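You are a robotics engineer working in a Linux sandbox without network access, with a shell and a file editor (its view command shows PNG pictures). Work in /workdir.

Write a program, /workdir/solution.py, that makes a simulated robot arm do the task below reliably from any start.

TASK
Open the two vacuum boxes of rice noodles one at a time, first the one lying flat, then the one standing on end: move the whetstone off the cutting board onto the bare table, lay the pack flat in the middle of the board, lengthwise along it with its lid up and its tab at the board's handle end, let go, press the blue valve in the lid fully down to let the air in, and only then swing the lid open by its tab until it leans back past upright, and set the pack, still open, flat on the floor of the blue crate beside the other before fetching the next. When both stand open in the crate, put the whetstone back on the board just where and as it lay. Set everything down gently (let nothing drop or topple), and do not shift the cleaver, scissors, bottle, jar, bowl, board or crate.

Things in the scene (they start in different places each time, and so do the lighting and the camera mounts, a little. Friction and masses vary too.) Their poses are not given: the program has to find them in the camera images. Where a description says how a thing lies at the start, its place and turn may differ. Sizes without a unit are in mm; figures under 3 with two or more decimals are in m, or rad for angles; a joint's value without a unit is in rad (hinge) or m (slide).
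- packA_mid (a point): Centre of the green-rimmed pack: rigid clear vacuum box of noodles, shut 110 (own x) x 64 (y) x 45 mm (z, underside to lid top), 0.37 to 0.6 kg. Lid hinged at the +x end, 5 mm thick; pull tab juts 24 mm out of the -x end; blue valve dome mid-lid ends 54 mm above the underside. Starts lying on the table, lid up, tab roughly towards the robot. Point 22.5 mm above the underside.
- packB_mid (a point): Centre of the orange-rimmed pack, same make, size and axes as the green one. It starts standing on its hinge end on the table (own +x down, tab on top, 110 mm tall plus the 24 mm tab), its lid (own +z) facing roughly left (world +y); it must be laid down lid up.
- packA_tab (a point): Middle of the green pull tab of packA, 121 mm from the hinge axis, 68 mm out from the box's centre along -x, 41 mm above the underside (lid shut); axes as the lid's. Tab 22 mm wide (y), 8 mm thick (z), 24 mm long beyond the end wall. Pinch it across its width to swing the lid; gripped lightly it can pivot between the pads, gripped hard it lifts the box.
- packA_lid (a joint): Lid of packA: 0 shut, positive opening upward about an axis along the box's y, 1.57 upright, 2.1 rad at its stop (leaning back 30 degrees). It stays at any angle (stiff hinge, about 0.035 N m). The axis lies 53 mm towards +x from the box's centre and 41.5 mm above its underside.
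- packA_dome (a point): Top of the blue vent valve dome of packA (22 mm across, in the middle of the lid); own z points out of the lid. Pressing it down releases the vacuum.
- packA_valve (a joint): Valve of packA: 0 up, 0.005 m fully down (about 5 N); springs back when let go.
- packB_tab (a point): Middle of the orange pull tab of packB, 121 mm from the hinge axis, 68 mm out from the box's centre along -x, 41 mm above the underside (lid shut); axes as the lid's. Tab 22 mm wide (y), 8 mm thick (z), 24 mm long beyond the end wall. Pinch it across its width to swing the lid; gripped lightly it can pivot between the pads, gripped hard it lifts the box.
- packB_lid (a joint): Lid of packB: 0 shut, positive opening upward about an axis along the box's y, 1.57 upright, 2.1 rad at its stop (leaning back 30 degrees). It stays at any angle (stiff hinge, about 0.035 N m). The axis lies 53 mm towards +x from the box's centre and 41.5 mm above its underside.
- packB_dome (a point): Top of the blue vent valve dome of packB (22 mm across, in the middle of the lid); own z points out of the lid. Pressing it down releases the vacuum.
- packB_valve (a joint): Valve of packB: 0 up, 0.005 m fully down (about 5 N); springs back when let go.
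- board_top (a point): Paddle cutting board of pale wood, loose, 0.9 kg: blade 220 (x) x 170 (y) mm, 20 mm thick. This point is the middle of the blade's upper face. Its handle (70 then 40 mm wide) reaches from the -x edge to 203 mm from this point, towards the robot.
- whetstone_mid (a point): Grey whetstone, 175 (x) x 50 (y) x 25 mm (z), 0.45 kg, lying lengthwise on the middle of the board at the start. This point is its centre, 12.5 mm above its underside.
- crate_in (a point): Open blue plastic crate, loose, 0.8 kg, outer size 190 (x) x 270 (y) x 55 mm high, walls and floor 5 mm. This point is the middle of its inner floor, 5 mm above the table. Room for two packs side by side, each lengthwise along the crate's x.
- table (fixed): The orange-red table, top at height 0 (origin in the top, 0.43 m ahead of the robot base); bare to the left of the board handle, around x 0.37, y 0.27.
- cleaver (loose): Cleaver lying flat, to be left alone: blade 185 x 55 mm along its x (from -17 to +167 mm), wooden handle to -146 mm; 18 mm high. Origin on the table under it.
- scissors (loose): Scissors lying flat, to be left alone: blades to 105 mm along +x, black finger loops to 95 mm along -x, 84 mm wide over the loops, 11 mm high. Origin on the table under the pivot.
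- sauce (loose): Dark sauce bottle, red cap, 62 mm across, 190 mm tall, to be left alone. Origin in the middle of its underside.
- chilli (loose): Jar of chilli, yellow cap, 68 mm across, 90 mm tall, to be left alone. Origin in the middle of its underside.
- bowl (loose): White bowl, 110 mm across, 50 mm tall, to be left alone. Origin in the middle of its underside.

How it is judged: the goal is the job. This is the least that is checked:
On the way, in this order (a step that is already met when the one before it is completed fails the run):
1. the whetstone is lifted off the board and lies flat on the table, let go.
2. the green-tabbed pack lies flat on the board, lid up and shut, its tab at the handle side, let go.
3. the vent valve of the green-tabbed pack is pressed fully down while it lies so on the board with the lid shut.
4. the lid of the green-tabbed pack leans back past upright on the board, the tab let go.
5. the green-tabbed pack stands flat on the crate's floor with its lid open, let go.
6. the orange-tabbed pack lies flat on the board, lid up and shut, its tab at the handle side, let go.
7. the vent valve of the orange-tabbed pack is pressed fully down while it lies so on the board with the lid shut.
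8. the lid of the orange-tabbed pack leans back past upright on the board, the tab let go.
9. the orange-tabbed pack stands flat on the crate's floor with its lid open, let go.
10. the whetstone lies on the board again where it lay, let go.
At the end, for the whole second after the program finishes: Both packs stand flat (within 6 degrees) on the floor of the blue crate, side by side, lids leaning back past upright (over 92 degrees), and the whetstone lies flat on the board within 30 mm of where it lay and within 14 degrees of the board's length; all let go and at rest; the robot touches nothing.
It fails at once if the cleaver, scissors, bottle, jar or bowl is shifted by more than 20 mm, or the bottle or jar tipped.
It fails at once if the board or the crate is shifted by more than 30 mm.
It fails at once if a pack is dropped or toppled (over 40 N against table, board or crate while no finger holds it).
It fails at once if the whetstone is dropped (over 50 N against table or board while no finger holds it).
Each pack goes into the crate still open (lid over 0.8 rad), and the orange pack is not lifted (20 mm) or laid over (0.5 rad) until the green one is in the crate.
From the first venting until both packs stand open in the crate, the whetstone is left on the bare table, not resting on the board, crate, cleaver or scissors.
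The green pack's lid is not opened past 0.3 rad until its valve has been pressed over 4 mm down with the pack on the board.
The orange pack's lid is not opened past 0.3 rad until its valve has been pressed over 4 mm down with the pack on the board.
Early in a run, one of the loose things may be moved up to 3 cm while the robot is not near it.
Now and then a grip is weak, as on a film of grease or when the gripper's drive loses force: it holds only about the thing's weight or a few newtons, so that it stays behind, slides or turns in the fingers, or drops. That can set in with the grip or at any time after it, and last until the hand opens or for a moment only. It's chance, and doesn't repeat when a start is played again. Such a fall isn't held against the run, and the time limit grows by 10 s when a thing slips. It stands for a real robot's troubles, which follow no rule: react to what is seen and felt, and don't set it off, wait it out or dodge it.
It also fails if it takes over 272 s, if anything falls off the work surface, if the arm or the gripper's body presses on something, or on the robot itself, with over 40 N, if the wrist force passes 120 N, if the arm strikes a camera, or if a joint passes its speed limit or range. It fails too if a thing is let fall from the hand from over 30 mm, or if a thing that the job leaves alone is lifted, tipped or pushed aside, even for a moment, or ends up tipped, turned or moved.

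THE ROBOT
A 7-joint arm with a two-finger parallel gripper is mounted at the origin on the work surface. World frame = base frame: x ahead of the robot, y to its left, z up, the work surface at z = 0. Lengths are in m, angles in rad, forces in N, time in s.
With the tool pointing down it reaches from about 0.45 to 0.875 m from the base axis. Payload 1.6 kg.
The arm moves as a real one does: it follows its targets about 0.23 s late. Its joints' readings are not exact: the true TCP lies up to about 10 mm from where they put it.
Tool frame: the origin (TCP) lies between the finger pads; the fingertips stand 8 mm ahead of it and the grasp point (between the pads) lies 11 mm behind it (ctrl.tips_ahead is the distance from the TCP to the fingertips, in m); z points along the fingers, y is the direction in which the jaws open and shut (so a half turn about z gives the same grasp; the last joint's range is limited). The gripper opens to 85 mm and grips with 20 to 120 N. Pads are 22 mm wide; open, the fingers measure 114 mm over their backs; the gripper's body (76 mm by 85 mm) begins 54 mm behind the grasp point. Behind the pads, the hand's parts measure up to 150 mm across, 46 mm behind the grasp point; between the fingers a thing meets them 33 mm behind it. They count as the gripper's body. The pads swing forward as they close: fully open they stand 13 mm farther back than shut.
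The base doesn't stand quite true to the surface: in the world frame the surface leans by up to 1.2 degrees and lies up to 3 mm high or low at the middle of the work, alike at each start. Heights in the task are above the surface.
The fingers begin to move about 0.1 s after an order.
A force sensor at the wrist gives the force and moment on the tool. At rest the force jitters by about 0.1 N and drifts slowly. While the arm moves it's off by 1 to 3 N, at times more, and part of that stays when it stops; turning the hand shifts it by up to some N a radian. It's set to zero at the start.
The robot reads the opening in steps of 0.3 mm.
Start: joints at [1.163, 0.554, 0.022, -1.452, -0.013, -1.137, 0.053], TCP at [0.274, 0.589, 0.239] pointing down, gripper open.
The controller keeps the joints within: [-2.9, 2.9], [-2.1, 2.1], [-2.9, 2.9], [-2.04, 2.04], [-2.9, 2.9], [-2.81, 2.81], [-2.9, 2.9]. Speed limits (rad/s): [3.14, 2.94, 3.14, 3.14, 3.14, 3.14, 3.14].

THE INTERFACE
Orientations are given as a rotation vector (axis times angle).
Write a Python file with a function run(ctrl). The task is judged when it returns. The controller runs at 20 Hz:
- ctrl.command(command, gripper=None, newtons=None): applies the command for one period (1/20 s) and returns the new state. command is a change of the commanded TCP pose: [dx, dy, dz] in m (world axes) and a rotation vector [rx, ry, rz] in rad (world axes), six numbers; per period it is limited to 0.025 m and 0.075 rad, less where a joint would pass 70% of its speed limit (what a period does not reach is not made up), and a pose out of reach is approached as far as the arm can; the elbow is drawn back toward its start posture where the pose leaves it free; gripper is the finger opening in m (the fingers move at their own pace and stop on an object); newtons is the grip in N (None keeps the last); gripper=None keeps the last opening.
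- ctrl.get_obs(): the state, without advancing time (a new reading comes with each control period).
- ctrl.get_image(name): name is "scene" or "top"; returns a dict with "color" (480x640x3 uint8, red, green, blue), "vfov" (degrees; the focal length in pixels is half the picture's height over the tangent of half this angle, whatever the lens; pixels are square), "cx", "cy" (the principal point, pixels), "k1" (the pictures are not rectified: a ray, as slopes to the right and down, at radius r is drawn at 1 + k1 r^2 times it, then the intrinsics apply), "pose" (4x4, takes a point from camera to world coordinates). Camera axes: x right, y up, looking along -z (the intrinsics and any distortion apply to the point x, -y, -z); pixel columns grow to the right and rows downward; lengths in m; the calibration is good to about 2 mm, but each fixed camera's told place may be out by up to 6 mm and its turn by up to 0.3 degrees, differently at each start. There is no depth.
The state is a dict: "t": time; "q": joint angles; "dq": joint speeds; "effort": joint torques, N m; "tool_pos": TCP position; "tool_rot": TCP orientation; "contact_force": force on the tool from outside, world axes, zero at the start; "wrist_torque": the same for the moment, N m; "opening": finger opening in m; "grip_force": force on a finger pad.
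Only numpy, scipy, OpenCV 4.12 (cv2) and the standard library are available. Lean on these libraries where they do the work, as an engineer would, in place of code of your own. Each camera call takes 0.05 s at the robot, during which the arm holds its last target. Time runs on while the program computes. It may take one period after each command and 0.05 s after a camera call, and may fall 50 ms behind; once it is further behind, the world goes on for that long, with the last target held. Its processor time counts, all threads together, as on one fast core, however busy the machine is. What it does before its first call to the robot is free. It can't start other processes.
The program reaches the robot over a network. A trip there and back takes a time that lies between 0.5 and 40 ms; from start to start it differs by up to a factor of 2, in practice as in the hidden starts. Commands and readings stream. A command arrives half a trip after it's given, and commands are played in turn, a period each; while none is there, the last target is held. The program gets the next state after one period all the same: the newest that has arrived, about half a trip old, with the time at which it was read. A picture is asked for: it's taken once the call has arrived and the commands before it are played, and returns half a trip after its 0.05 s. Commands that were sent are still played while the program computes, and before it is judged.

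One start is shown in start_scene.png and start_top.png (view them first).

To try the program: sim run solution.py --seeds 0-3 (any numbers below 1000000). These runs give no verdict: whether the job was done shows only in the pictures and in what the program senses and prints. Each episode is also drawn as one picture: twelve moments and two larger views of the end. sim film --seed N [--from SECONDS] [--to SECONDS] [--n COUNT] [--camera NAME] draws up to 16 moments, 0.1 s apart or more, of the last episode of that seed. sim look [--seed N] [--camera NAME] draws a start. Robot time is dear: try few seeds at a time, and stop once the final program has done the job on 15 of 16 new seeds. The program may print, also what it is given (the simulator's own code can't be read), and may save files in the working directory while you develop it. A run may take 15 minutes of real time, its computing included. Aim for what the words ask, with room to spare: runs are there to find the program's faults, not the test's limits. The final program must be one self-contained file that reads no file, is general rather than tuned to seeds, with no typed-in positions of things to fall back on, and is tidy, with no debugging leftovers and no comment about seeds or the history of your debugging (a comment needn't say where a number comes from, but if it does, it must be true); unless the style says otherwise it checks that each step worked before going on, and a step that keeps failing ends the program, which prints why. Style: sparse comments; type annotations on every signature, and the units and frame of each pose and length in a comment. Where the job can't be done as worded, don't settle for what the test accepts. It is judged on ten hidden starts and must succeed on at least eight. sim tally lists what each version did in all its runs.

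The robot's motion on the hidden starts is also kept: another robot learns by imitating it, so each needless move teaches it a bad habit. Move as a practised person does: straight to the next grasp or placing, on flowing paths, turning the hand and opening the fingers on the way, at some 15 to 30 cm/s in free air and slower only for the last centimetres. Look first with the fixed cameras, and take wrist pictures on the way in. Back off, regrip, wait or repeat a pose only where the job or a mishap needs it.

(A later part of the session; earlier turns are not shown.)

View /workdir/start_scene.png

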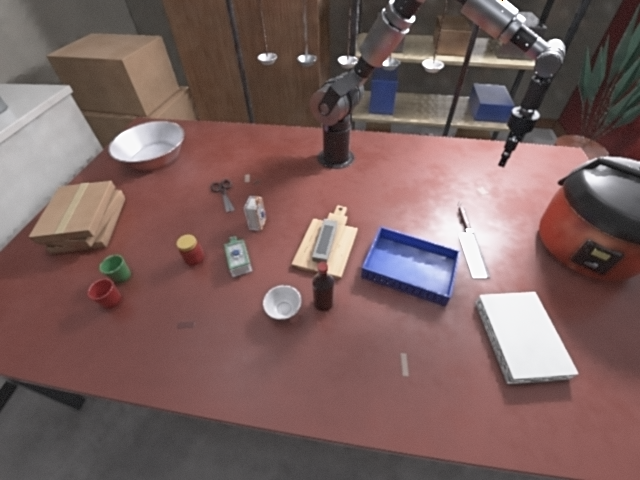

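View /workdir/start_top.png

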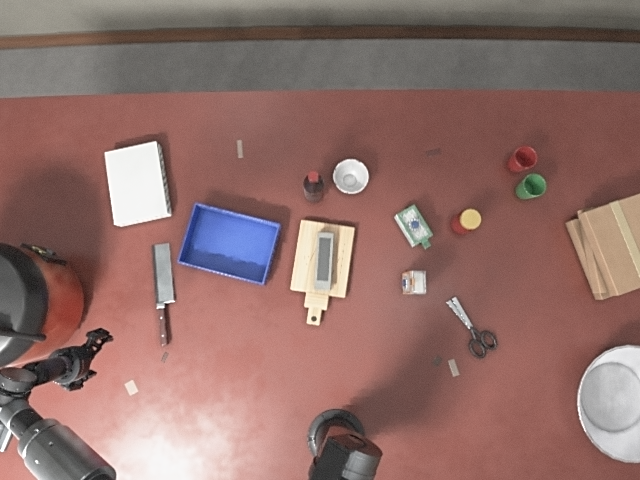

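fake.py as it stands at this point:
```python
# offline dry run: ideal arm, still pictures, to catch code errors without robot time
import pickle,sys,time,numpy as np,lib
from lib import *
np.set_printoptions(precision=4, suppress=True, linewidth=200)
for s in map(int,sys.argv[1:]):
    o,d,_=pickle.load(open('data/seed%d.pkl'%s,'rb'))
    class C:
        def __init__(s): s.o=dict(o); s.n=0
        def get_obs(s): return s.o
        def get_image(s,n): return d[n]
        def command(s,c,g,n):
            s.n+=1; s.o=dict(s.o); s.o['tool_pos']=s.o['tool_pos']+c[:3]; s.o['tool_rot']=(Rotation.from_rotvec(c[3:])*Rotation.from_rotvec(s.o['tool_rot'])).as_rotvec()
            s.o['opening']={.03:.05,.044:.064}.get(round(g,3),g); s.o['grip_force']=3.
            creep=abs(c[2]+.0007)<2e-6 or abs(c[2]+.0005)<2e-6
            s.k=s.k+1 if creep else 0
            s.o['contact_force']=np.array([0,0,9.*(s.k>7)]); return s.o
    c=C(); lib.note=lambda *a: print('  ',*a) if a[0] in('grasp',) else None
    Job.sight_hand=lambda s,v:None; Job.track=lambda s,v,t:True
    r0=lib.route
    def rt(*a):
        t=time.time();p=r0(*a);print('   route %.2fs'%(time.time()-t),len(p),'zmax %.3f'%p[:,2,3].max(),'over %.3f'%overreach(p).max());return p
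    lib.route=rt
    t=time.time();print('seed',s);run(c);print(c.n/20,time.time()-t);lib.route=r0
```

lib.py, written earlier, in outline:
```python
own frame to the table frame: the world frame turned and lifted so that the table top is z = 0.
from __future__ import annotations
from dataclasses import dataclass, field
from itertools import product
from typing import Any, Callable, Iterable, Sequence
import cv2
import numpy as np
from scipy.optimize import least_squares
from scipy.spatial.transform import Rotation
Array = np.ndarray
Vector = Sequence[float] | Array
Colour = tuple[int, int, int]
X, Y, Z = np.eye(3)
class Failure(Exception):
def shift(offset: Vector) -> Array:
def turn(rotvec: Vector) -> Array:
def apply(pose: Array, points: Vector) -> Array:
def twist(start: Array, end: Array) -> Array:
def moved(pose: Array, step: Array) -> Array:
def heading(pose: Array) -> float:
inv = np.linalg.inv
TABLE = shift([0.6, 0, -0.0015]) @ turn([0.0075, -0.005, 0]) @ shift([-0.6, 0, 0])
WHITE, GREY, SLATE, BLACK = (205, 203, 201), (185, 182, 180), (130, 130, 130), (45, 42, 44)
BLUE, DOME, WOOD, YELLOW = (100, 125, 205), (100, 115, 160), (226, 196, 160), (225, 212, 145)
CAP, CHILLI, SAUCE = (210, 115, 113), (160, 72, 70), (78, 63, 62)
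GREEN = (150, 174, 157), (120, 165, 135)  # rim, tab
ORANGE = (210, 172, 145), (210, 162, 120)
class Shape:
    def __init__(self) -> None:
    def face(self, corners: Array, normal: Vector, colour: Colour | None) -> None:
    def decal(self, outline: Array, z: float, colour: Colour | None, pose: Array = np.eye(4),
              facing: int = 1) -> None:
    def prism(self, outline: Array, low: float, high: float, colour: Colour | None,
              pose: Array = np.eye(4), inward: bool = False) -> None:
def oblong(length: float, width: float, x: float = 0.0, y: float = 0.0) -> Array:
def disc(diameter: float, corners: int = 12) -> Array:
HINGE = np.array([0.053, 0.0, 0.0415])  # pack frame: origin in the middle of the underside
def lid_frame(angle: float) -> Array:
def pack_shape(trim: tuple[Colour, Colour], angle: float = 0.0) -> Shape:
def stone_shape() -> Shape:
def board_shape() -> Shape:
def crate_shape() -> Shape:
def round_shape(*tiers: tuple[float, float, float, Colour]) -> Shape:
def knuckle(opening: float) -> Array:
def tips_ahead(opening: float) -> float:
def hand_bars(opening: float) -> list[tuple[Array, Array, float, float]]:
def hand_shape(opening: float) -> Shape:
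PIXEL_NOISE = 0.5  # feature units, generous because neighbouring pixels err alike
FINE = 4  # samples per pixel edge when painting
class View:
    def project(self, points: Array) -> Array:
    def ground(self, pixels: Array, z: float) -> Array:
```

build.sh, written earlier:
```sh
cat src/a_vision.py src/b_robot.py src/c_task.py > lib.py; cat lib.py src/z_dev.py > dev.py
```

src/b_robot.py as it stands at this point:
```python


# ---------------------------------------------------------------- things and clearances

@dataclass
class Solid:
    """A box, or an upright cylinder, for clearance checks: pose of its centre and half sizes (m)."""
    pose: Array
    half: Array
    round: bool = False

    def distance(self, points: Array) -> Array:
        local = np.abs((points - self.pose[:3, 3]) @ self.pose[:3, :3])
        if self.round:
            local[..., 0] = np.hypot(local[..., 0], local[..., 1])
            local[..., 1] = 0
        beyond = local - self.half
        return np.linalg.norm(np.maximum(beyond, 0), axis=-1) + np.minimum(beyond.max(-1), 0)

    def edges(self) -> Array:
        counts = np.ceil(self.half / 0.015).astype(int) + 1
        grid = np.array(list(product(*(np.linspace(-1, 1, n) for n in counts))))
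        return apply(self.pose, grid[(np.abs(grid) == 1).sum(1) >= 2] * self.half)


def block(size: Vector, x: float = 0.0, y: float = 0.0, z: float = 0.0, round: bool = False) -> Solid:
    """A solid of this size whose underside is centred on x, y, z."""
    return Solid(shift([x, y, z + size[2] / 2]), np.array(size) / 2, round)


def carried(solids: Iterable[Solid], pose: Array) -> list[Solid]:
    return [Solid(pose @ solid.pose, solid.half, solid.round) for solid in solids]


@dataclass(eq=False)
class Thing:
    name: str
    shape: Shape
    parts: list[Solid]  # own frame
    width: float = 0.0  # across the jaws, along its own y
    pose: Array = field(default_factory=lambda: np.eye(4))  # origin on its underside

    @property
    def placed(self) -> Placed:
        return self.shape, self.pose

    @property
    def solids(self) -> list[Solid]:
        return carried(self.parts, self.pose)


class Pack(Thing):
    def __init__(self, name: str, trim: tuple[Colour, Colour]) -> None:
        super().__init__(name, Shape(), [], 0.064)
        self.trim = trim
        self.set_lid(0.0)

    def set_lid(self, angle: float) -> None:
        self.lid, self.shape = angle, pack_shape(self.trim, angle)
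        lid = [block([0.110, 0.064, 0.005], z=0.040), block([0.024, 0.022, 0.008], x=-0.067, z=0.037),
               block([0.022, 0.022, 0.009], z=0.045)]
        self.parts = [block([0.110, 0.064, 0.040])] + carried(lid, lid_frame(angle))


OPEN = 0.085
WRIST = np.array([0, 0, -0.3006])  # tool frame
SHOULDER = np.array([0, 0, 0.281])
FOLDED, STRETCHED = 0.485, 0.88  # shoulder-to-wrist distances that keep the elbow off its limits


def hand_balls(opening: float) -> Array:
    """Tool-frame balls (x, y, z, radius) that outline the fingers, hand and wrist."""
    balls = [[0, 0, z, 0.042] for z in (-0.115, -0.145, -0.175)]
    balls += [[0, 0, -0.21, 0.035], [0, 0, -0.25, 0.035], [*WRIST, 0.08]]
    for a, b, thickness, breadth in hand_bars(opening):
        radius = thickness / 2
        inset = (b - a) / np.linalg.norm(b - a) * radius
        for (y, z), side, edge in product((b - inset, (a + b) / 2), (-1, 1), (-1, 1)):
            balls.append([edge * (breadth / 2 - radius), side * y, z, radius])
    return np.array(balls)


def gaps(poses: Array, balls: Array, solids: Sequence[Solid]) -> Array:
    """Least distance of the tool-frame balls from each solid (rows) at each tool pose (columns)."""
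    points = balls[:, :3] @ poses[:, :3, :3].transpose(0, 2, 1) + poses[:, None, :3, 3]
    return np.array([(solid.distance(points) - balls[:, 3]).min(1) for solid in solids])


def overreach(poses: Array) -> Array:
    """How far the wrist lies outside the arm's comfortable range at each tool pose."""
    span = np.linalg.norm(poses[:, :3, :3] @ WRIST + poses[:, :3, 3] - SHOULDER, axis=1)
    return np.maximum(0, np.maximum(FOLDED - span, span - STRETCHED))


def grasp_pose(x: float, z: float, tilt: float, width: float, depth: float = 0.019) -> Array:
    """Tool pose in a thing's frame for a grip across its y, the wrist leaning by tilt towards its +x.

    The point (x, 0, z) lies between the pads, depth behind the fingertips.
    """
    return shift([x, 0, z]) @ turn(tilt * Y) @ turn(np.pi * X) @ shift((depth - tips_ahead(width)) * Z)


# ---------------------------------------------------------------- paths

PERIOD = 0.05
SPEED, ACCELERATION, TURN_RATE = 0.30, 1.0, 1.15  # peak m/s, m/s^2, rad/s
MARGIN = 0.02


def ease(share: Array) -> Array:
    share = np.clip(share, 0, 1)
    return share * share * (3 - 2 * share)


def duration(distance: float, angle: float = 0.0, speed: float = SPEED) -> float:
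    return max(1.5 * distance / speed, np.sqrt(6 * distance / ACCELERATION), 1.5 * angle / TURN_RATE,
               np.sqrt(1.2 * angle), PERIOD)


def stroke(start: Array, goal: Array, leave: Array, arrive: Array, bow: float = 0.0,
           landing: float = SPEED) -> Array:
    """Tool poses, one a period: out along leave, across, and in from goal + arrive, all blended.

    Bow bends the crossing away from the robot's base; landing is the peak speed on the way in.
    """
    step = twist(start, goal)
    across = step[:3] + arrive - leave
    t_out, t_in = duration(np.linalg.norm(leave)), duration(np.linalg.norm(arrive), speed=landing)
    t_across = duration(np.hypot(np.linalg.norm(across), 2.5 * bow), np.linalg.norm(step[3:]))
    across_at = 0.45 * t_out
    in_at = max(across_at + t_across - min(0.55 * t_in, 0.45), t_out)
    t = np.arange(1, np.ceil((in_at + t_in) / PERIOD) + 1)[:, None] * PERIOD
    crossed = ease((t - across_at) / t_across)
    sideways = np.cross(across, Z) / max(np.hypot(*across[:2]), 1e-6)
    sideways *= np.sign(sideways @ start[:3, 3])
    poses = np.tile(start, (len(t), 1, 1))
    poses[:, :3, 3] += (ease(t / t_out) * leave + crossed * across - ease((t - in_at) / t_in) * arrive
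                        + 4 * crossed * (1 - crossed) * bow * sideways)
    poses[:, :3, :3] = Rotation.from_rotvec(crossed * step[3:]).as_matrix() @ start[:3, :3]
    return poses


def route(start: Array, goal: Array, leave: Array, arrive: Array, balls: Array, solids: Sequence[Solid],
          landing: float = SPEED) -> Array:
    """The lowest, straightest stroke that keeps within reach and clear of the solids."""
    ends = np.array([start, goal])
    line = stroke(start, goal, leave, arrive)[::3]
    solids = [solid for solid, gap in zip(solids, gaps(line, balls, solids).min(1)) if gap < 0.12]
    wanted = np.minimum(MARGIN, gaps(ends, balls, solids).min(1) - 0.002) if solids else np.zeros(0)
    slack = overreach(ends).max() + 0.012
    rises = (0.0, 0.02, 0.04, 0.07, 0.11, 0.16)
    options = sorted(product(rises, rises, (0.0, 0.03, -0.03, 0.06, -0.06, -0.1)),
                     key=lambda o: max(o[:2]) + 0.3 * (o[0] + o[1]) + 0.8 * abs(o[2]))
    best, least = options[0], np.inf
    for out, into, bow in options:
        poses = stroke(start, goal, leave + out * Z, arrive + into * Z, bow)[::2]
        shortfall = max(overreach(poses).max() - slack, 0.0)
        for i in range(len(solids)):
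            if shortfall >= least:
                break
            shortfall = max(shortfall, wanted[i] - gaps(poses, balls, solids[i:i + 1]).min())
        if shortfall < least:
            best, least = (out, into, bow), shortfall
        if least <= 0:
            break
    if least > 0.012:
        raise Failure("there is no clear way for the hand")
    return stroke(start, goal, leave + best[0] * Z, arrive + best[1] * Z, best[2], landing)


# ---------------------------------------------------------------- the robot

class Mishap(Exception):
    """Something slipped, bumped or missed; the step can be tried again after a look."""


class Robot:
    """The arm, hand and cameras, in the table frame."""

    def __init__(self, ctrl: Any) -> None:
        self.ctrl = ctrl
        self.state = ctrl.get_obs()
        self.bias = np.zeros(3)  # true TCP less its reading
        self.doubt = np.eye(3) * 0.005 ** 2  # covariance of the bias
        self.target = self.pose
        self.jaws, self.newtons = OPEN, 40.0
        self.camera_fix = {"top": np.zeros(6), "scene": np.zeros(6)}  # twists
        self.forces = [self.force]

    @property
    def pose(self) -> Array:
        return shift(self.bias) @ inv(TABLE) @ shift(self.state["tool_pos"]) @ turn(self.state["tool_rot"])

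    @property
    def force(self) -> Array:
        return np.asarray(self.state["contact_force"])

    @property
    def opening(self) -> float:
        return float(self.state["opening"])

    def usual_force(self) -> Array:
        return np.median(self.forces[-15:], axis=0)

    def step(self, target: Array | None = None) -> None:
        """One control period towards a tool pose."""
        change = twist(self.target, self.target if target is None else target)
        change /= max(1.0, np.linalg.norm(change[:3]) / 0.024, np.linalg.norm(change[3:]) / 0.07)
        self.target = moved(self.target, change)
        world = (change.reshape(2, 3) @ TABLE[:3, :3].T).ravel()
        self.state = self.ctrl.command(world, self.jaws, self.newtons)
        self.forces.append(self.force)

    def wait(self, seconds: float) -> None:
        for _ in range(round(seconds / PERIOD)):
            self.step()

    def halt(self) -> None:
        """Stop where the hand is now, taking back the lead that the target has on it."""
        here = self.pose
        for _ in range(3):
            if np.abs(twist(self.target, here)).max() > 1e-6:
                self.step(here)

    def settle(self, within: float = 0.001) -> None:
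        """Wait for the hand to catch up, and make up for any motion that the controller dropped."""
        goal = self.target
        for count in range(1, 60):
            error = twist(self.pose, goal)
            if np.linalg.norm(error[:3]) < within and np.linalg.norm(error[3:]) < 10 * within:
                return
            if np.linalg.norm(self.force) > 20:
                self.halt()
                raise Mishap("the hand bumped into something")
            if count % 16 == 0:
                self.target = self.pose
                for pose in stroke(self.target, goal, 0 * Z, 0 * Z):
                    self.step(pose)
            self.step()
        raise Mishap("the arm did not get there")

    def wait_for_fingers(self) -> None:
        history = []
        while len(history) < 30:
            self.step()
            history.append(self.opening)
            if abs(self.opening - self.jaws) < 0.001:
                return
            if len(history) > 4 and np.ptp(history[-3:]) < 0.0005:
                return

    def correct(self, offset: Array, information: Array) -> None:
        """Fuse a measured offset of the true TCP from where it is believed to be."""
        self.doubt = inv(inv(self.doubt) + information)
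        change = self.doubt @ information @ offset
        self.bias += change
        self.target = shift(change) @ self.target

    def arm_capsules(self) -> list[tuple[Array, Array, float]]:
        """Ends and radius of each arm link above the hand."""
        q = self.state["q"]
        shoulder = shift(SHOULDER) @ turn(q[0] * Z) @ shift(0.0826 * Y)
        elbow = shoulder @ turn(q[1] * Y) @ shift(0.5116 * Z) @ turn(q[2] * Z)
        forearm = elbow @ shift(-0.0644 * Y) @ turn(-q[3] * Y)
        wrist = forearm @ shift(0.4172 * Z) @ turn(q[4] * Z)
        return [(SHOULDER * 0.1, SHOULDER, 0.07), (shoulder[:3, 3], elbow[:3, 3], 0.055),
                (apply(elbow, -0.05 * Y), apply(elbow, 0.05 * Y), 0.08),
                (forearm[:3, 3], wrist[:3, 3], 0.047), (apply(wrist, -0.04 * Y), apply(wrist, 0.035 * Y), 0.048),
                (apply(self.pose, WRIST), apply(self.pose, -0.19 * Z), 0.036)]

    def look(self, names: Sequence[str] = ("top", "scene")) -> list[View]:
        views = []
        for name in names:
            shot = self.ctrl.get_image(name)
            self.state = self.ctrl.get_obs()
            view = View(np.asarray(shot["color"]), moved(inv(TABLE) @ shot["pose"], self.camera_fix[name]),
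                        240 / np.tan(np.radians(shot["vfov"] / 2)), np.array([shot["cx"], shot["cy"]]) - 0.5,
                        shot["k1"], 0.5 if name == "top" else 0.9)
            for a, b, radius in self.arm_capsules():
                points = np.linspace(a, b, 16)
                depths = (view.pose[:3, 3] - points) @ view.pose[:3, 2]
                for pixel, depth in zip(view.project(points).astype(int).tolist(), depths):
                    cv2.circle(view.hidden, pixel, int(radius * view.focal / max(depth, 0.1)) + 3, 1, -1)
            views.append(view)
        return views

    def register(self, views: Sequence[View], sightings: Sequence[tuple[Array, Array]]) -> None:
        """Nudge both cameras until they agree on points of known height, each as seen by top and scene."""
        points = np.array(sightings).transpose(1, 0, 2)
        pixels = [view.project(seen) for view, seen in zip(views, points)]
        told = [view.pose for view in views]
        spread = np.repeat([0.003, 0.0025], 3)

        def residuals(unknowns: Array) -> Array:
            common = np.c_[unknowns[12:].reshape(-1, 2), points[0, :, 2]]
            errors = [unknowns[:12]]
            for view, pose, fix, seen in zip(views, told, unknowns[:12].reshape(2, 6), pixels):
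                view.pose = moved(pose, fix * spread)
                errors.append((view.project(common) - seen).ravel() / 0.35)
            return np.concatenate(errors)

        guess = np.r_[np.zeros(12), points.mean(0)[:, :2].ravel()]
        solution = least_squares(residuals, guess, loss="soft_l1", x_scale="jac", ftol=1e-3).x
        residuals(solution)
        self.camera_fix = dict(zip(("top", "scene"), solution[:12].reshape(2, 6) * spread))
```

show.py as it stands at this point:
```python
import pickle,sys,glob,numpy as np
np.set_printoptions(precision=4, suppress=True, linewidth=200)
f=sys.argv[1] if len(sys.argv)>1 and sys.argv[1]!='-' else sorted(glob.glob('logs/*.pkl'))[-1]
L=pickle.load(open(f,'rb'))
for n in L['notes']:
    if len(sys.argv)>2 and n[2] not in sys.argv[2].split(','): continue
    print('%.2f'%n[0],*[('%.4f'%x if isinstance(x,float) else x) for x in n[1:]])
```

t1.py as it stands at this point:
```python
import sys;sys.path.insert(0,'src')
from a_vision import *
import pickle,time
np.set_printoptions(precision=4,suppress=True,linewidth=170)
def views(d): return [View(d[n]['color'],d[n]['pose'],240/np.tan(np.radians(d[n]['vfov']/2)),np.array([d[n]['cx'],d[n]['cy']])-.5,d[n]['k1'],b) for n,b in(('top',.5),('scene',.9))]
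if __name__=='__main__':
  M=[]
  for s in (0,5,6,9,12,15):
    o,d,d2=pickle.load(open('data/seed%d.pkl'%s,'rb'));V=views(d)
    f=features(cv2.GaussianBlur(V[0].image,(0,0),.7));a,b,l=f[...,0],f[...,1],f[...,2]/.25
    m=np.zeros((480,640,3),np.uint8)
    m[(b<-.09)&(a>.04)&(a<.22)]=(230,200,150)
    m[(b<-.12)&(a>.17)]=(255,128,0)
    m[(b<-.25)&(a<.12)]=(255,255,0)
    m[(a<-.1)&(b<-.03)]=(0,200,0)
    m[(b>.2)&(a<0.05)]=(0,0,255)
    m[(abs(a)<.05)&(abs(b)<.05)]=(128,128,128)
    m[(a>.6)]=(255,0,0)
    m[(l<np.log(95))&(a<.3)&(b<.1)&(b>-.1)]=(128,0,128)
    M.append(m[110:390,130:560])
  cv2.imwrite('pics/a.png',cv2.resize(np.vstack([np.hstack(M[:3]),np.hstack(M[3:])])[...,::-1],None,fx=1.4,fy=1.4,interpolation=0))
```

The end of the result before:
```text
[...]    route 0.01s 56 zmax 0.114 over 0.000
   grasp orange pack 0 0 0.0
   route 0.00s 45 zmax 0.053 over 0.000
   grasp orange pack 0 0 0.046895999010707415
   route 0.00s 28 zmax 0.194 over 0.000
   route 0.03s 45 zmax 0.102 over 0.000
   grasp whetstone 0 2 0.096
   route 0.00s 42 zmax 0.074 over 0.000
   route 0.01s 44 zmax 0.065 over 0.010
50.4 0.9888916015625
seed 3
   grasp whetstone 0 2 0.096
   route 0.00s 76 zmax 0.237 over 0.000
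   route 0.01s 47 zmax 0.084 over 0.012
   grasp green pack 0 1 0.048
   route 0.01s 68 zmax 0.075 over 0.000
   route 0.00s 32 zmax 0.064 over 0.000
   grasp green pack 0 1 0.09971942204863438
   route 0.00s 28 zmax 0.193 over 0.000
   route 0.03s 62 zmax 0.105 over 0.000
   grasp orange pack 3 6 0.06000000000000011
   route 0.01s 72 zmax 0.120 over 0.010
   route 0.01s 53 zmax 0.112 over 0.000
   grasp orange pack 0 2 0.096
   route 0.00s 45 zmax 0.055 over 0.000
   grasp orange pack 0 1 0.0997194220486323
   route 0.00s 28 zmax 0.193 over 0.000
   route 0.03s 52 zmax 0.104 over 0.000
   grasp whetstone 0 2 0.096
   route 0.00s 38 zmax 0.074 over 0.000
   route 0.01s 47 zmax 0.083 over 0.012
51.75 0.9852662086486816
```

```bash
cd /workdir; python3 - <<'E'
s=open('src/b_robot.py').read()
s=s.replace("""    wanted = np.minimum(MARGIN, gaps(ends, balls, solids).min(1) - 0.002) if solids else np.zeros(0)
""","""    end_gaps = gaps(ends, balls, solids) - 0.002
""")
s=s.replace("""        poses = stroke(start, goal, leave + out * Z, arrive + into * Z, bow)[::2]
""","""        ways = leave + out * Z, arrive + into * Z
        poses = stroke(start, goal, *ways, bow)[::2]
        astray = np.array([np.linalg.norm(np.cross(poses[:, :3, 3] - end[:3, 3], way), axis=1)
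                           / max(np.linalg.norm(way), 1e-6) for end, way in zip(ends, ways)])
""")
s=s.replace("""            shortfall = max(shortfall, wanted[i] - gaps(poses, balls, solids[i:i + 1]).min())
""","""            wanted = np.minimum(MARGIN, (end_gaps[i, :, None] + 0.25 * astray).min(0))
            shortfall = max(shortfall, (wanted - gaps(poses, balls, solids[i:i + 1])).max())
""")
open('src/b_robot.py','w').write(s)
E
sh build.sh; OMP_NUM_THREADS=1 python3 fake.py 0 | grep route; sim run dev.py --seeds 0; python3 show.py
```

```text
   route 0.01s 76 zmax 0.237 over 0.000
   route 0.01s 48 zmax 0.066 over 0.007
   route 0.01s 69 zmax 0.075 over 0.000
   route 0.01s 36 zmax 0.075 over 0.000
   route 0.00s 28 zmax 0.194 over 0.000
   route 0.03s 55 zmax 0.103 over 0.000
   route 0.01s 62 zmax 0.117 over 0.000
   route 0.01s 57 zmax 0.132 over 0.000
   route 0.00s 45 zmax 0.053 over 0.000
   route 0.00s 28 zmax 0.194 over 0.000
   route 0.03s 45 zmax 0.102 over 0.000
   route 0.00s 42 zmax 0.074 over 0.000
   route 0.01s 48 zmax 0.080 over 0.009
seed 0: ran (21.11 s, 0.99 s of it while the program computed)
  peaks (forces smoothed over 0.04 s; joint_speed as a share of its limit): {'wrist_N': 34.5, 'joint_speed': 0.23}
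  printed:
    Stopped: the hand bumped into something.
    log /workdir/logs/1799227901_5615.pkl t 19.775
seed 0 drawn, picture: /workdir/pics/film_18_0.png
1 run
0.00 2 reg [[0. 0.]
 [0. 0.]
 [0. 0.]
 [0. 0.]
 [0. 0.]
 [0. 0.]
 [0. 0.]] {'top': array([-0.0021,  0.0006, -0.0004,  0.0004,  0.0018, -0.0005]), 'scene': array([ 0.0021, -0.0006, -0.0015,  0.0007, -0.0038,  0.001 ])} [array([-0.0071,  0.0012]), array([-0.015 ,  0.0009]), array([-0.0138, -0.0002]), array([-0.0172, -0.0009]), array([-0.0124,  0.0006]), array([-0.0131,  0.0013]), array([-0.011, -0.   ])]
0.00 2 grasp whetstone 0 2 0.0960
5.47 4 hand [ 0.5493 -0.0307  0.0366] [ 0.0007 -0.0048  0.0062] 0.3167 0.6593 [0.0016 0.0011 0.0029]
5.47 4 track whetstone [-0.005  -0.0012 -0.0114] 0.0617 0.4088
8.20 4 touch whetstone 0.0075
8.70 6 hand [0.3681 0.2699 0.0232] [ 0.0061 -0.0011  0.0055] 0.3607 0.7596 [0.0015 0.0011 0.0025]
8.70 6 track whetstone [-0.0011  0.0046 -0.0085] 0.1129 0.6143
8.70 8 track green pack [0.0071 0.0091 0.0061] 0.2831 1.0000
8.70 8 grasp green pack 0 0 0.0000
13.24 10 hand [ 0.625  -0.2514  0.0154] [-0.0048 -0.0064  0.001 ] 0.3438 0.7132 [0.0034 0.0021 0.0049]
13.24 10 track green pack [-0.0013 -0.0065 -0.0137] 0.0855 0.4409
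15.88 10 touch green pack 0.0022
16.33 12 hand [ 0.5324 -0.0351  0.0371] [-0.0015 -0.0065  0.0019] 0.3312 0.7596 [0.0025 0.0012 0.0032]
16.33 12 track green pack [ 0.0025 -0.0026 -0.0412] 0.0796 0.4703
17.95 12 press 0.0134 [ 0.9698 -0.904   0.3218] [-0.0491 -0.0432 -0.0015]
18.00 12 press 0.0106 [ 0.8292 -1.0341 -0.2209] [-0.0304 -0.0213 -0.0229]
18.05 12 press 0.0085 [ 1.0036 -1.4755 -0.0506] [-0.0411 -0.0383 -0.0224]
18.10 12 press 0.0071 [ 0.9492 -1.6596 -0.1531] [-0.0475 -0.0359 -0.0217]
18.15 12 press 0.0062 [ 1.0591 -1.5736 -0.16  ] [-0.0491 -0.045  -0.0216]
18.20 12 press 0.0055 [ 0.9087 -1.68   -0.2846] [-0.0507 -0.0251 -0.0175]
18.25 12 press 0.0050 [ 0.6959 -1.773   0.0271] [-0.0576 -0.0235 -0.0184]
18.30 12 press 0.0045 [ 1.4779 -1.7266  0.075 ] [-0.0585 -0.0325 -0.0097]
18.35 12 press 0.0040 [ 0.7763 -1.537   1.8467] [-0.0467  0.0403 -0.0196]
18.40 12 press 0.0035 [ 0.6878 -1.4025  2.2776] [-0.0102  0.088  -0.0257]
18.45 12 press 0.0029 [ 0.1875 -1.4985  2.6569] [-0.0174  0.111  -0.0246]
18.50 12 press 0.0024 [ 0.2186 -1.6283  3.1058] [-0.0216  0.1148 -0.0081]
18.55 12 press 0.0019 [ 0.2639 -1.244   3.5875] [-0.0297  0.1299 -0.0101]
18.60 12 press 0.0013 [-0.1487 -1.2386  3.9828] [-0.0099  0.1554 -0.0236]
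18.65 12 press 0.0008 [ 0.0707 -1.1161  3.7458] [-0.0211  0.1736 -0.0182]
18.70 12 press 0.0002 [ 0.1972 -1.3965  4.3501] [-0.0107  0.1943 -0.0156]
18.75 12 press -0.0003 [-0.1095 -1.3982  4.765 ] [-0.0166  0.205  -0.0225]
18.80 12 press -0.0008 [-0.2271 -1.1696  4.9115] [-0.0312  0.226  -0.0231]
18.85 12 press -0.0012 [-1.3358 -0.7678 13.1169] [ 0.1109  0.4548 -0.0217]
19.20 12 pressed -0.0014 [-3.1104 -0.2165 19.2678] [ 0.2663  0.828  -0.0246]
19.20 14 hand [ 0.5347 -0.0381  0.0807] [ 0.0013 -0.0046  0.0061] 0.3310 0.7411 [0.0019 0.001  0.0026]
19.20 14 track green pack [ 0.0017 -0.0018  0.039 ] 0.0674 0.7198
```

```bash
cd /workdir; cat > pics.py <<'E'
import pickle,sys,glob,numpy as np,cv2
from lib import *
def load(f): return pickle.load(open(f if f!='-' else sorted(glob.glob('logs/*.pkl'))[-1],'rb'))
class C:
    def __init__(s,L,i): s.L=L;s.i=i-1
    def get_obs(s): return s.L['pics'][max(s.i,0)][2]
    def get_image(s,n): s.i+=1; assert s.L['pics'][s.i][0]==n; return s.L['pics'][s.i][1]
def restore(L,i,after=False):
    j=Job(C(L,i)); fix,bias,P=L['pics'][i][3]
    if after and i+2<len(L['pics']): _,bias,P=L['pics'][i+2][3]
    j.robot.camera_fix=fix;j.robot.bias=bias.copy()
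    for t in j.things:
        t.pose=P[t.name][0]
        if P[t.name][1]: t.set_lid(P[t.name][1])
    return j,j.robot.look()
def draw(v,items,at,k=4,r=55):
    im=v.image.copy(); c=cv2.findContours(v.hidden,cv2.RETR_LIST,1)[0]
    im=cv2.resize(im,None,fx=k,fy=k,interpolation=cv2.INTER_CUBIC)
    cv2.drawContours(im,[x*k for x in c],-1,(255,255,0),1)
    for sh,p in items:
        P=apply(p,sh.points);u=(v.project(P)+.5)*k-.5
        for f,n in zip(sh.faces,sh.normals):
            if (p[:3,:3]@n)@(v.pose[:3,3]-P[f.start])>0: cv2.polylines(im,[(u[f]*16).astype(np.int32)],True,(0,255,255),1,cv2.LINE_AA,4)
    u,w=np.clip(v.project(at),r,[640-r,480-r]).astype(int)*k
    return im[w-r*k:w+r*k,u-r*k:u+r*k].copy()
if __name__=='__main__':
    L=load(sys.argv[1]);M=[]
    for a in sys.argv[3:]:
        i=int(a)-2;j,V=restore(L,i,sys.argv[2]=='after')
        it=[] if sys.argv[2]=='raw' else [t.placed for t in(j.stone,j.green,j.orange)]
        col=np.vstack([draw(v,it,j.robot.pose[:3,3]) for v in V]);cv2.putText(col,'%s t=%.1f'%(a,j.robot.state['t']),(5,20),0,.6,(255,255,255),2);M.append(col)
    cv2.imwrite('pics/a.png',np.hstack(M)[...,::-1])
E
python3 pics.py - raw 4 10 12 14
```

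View /workdir/pics/a.png

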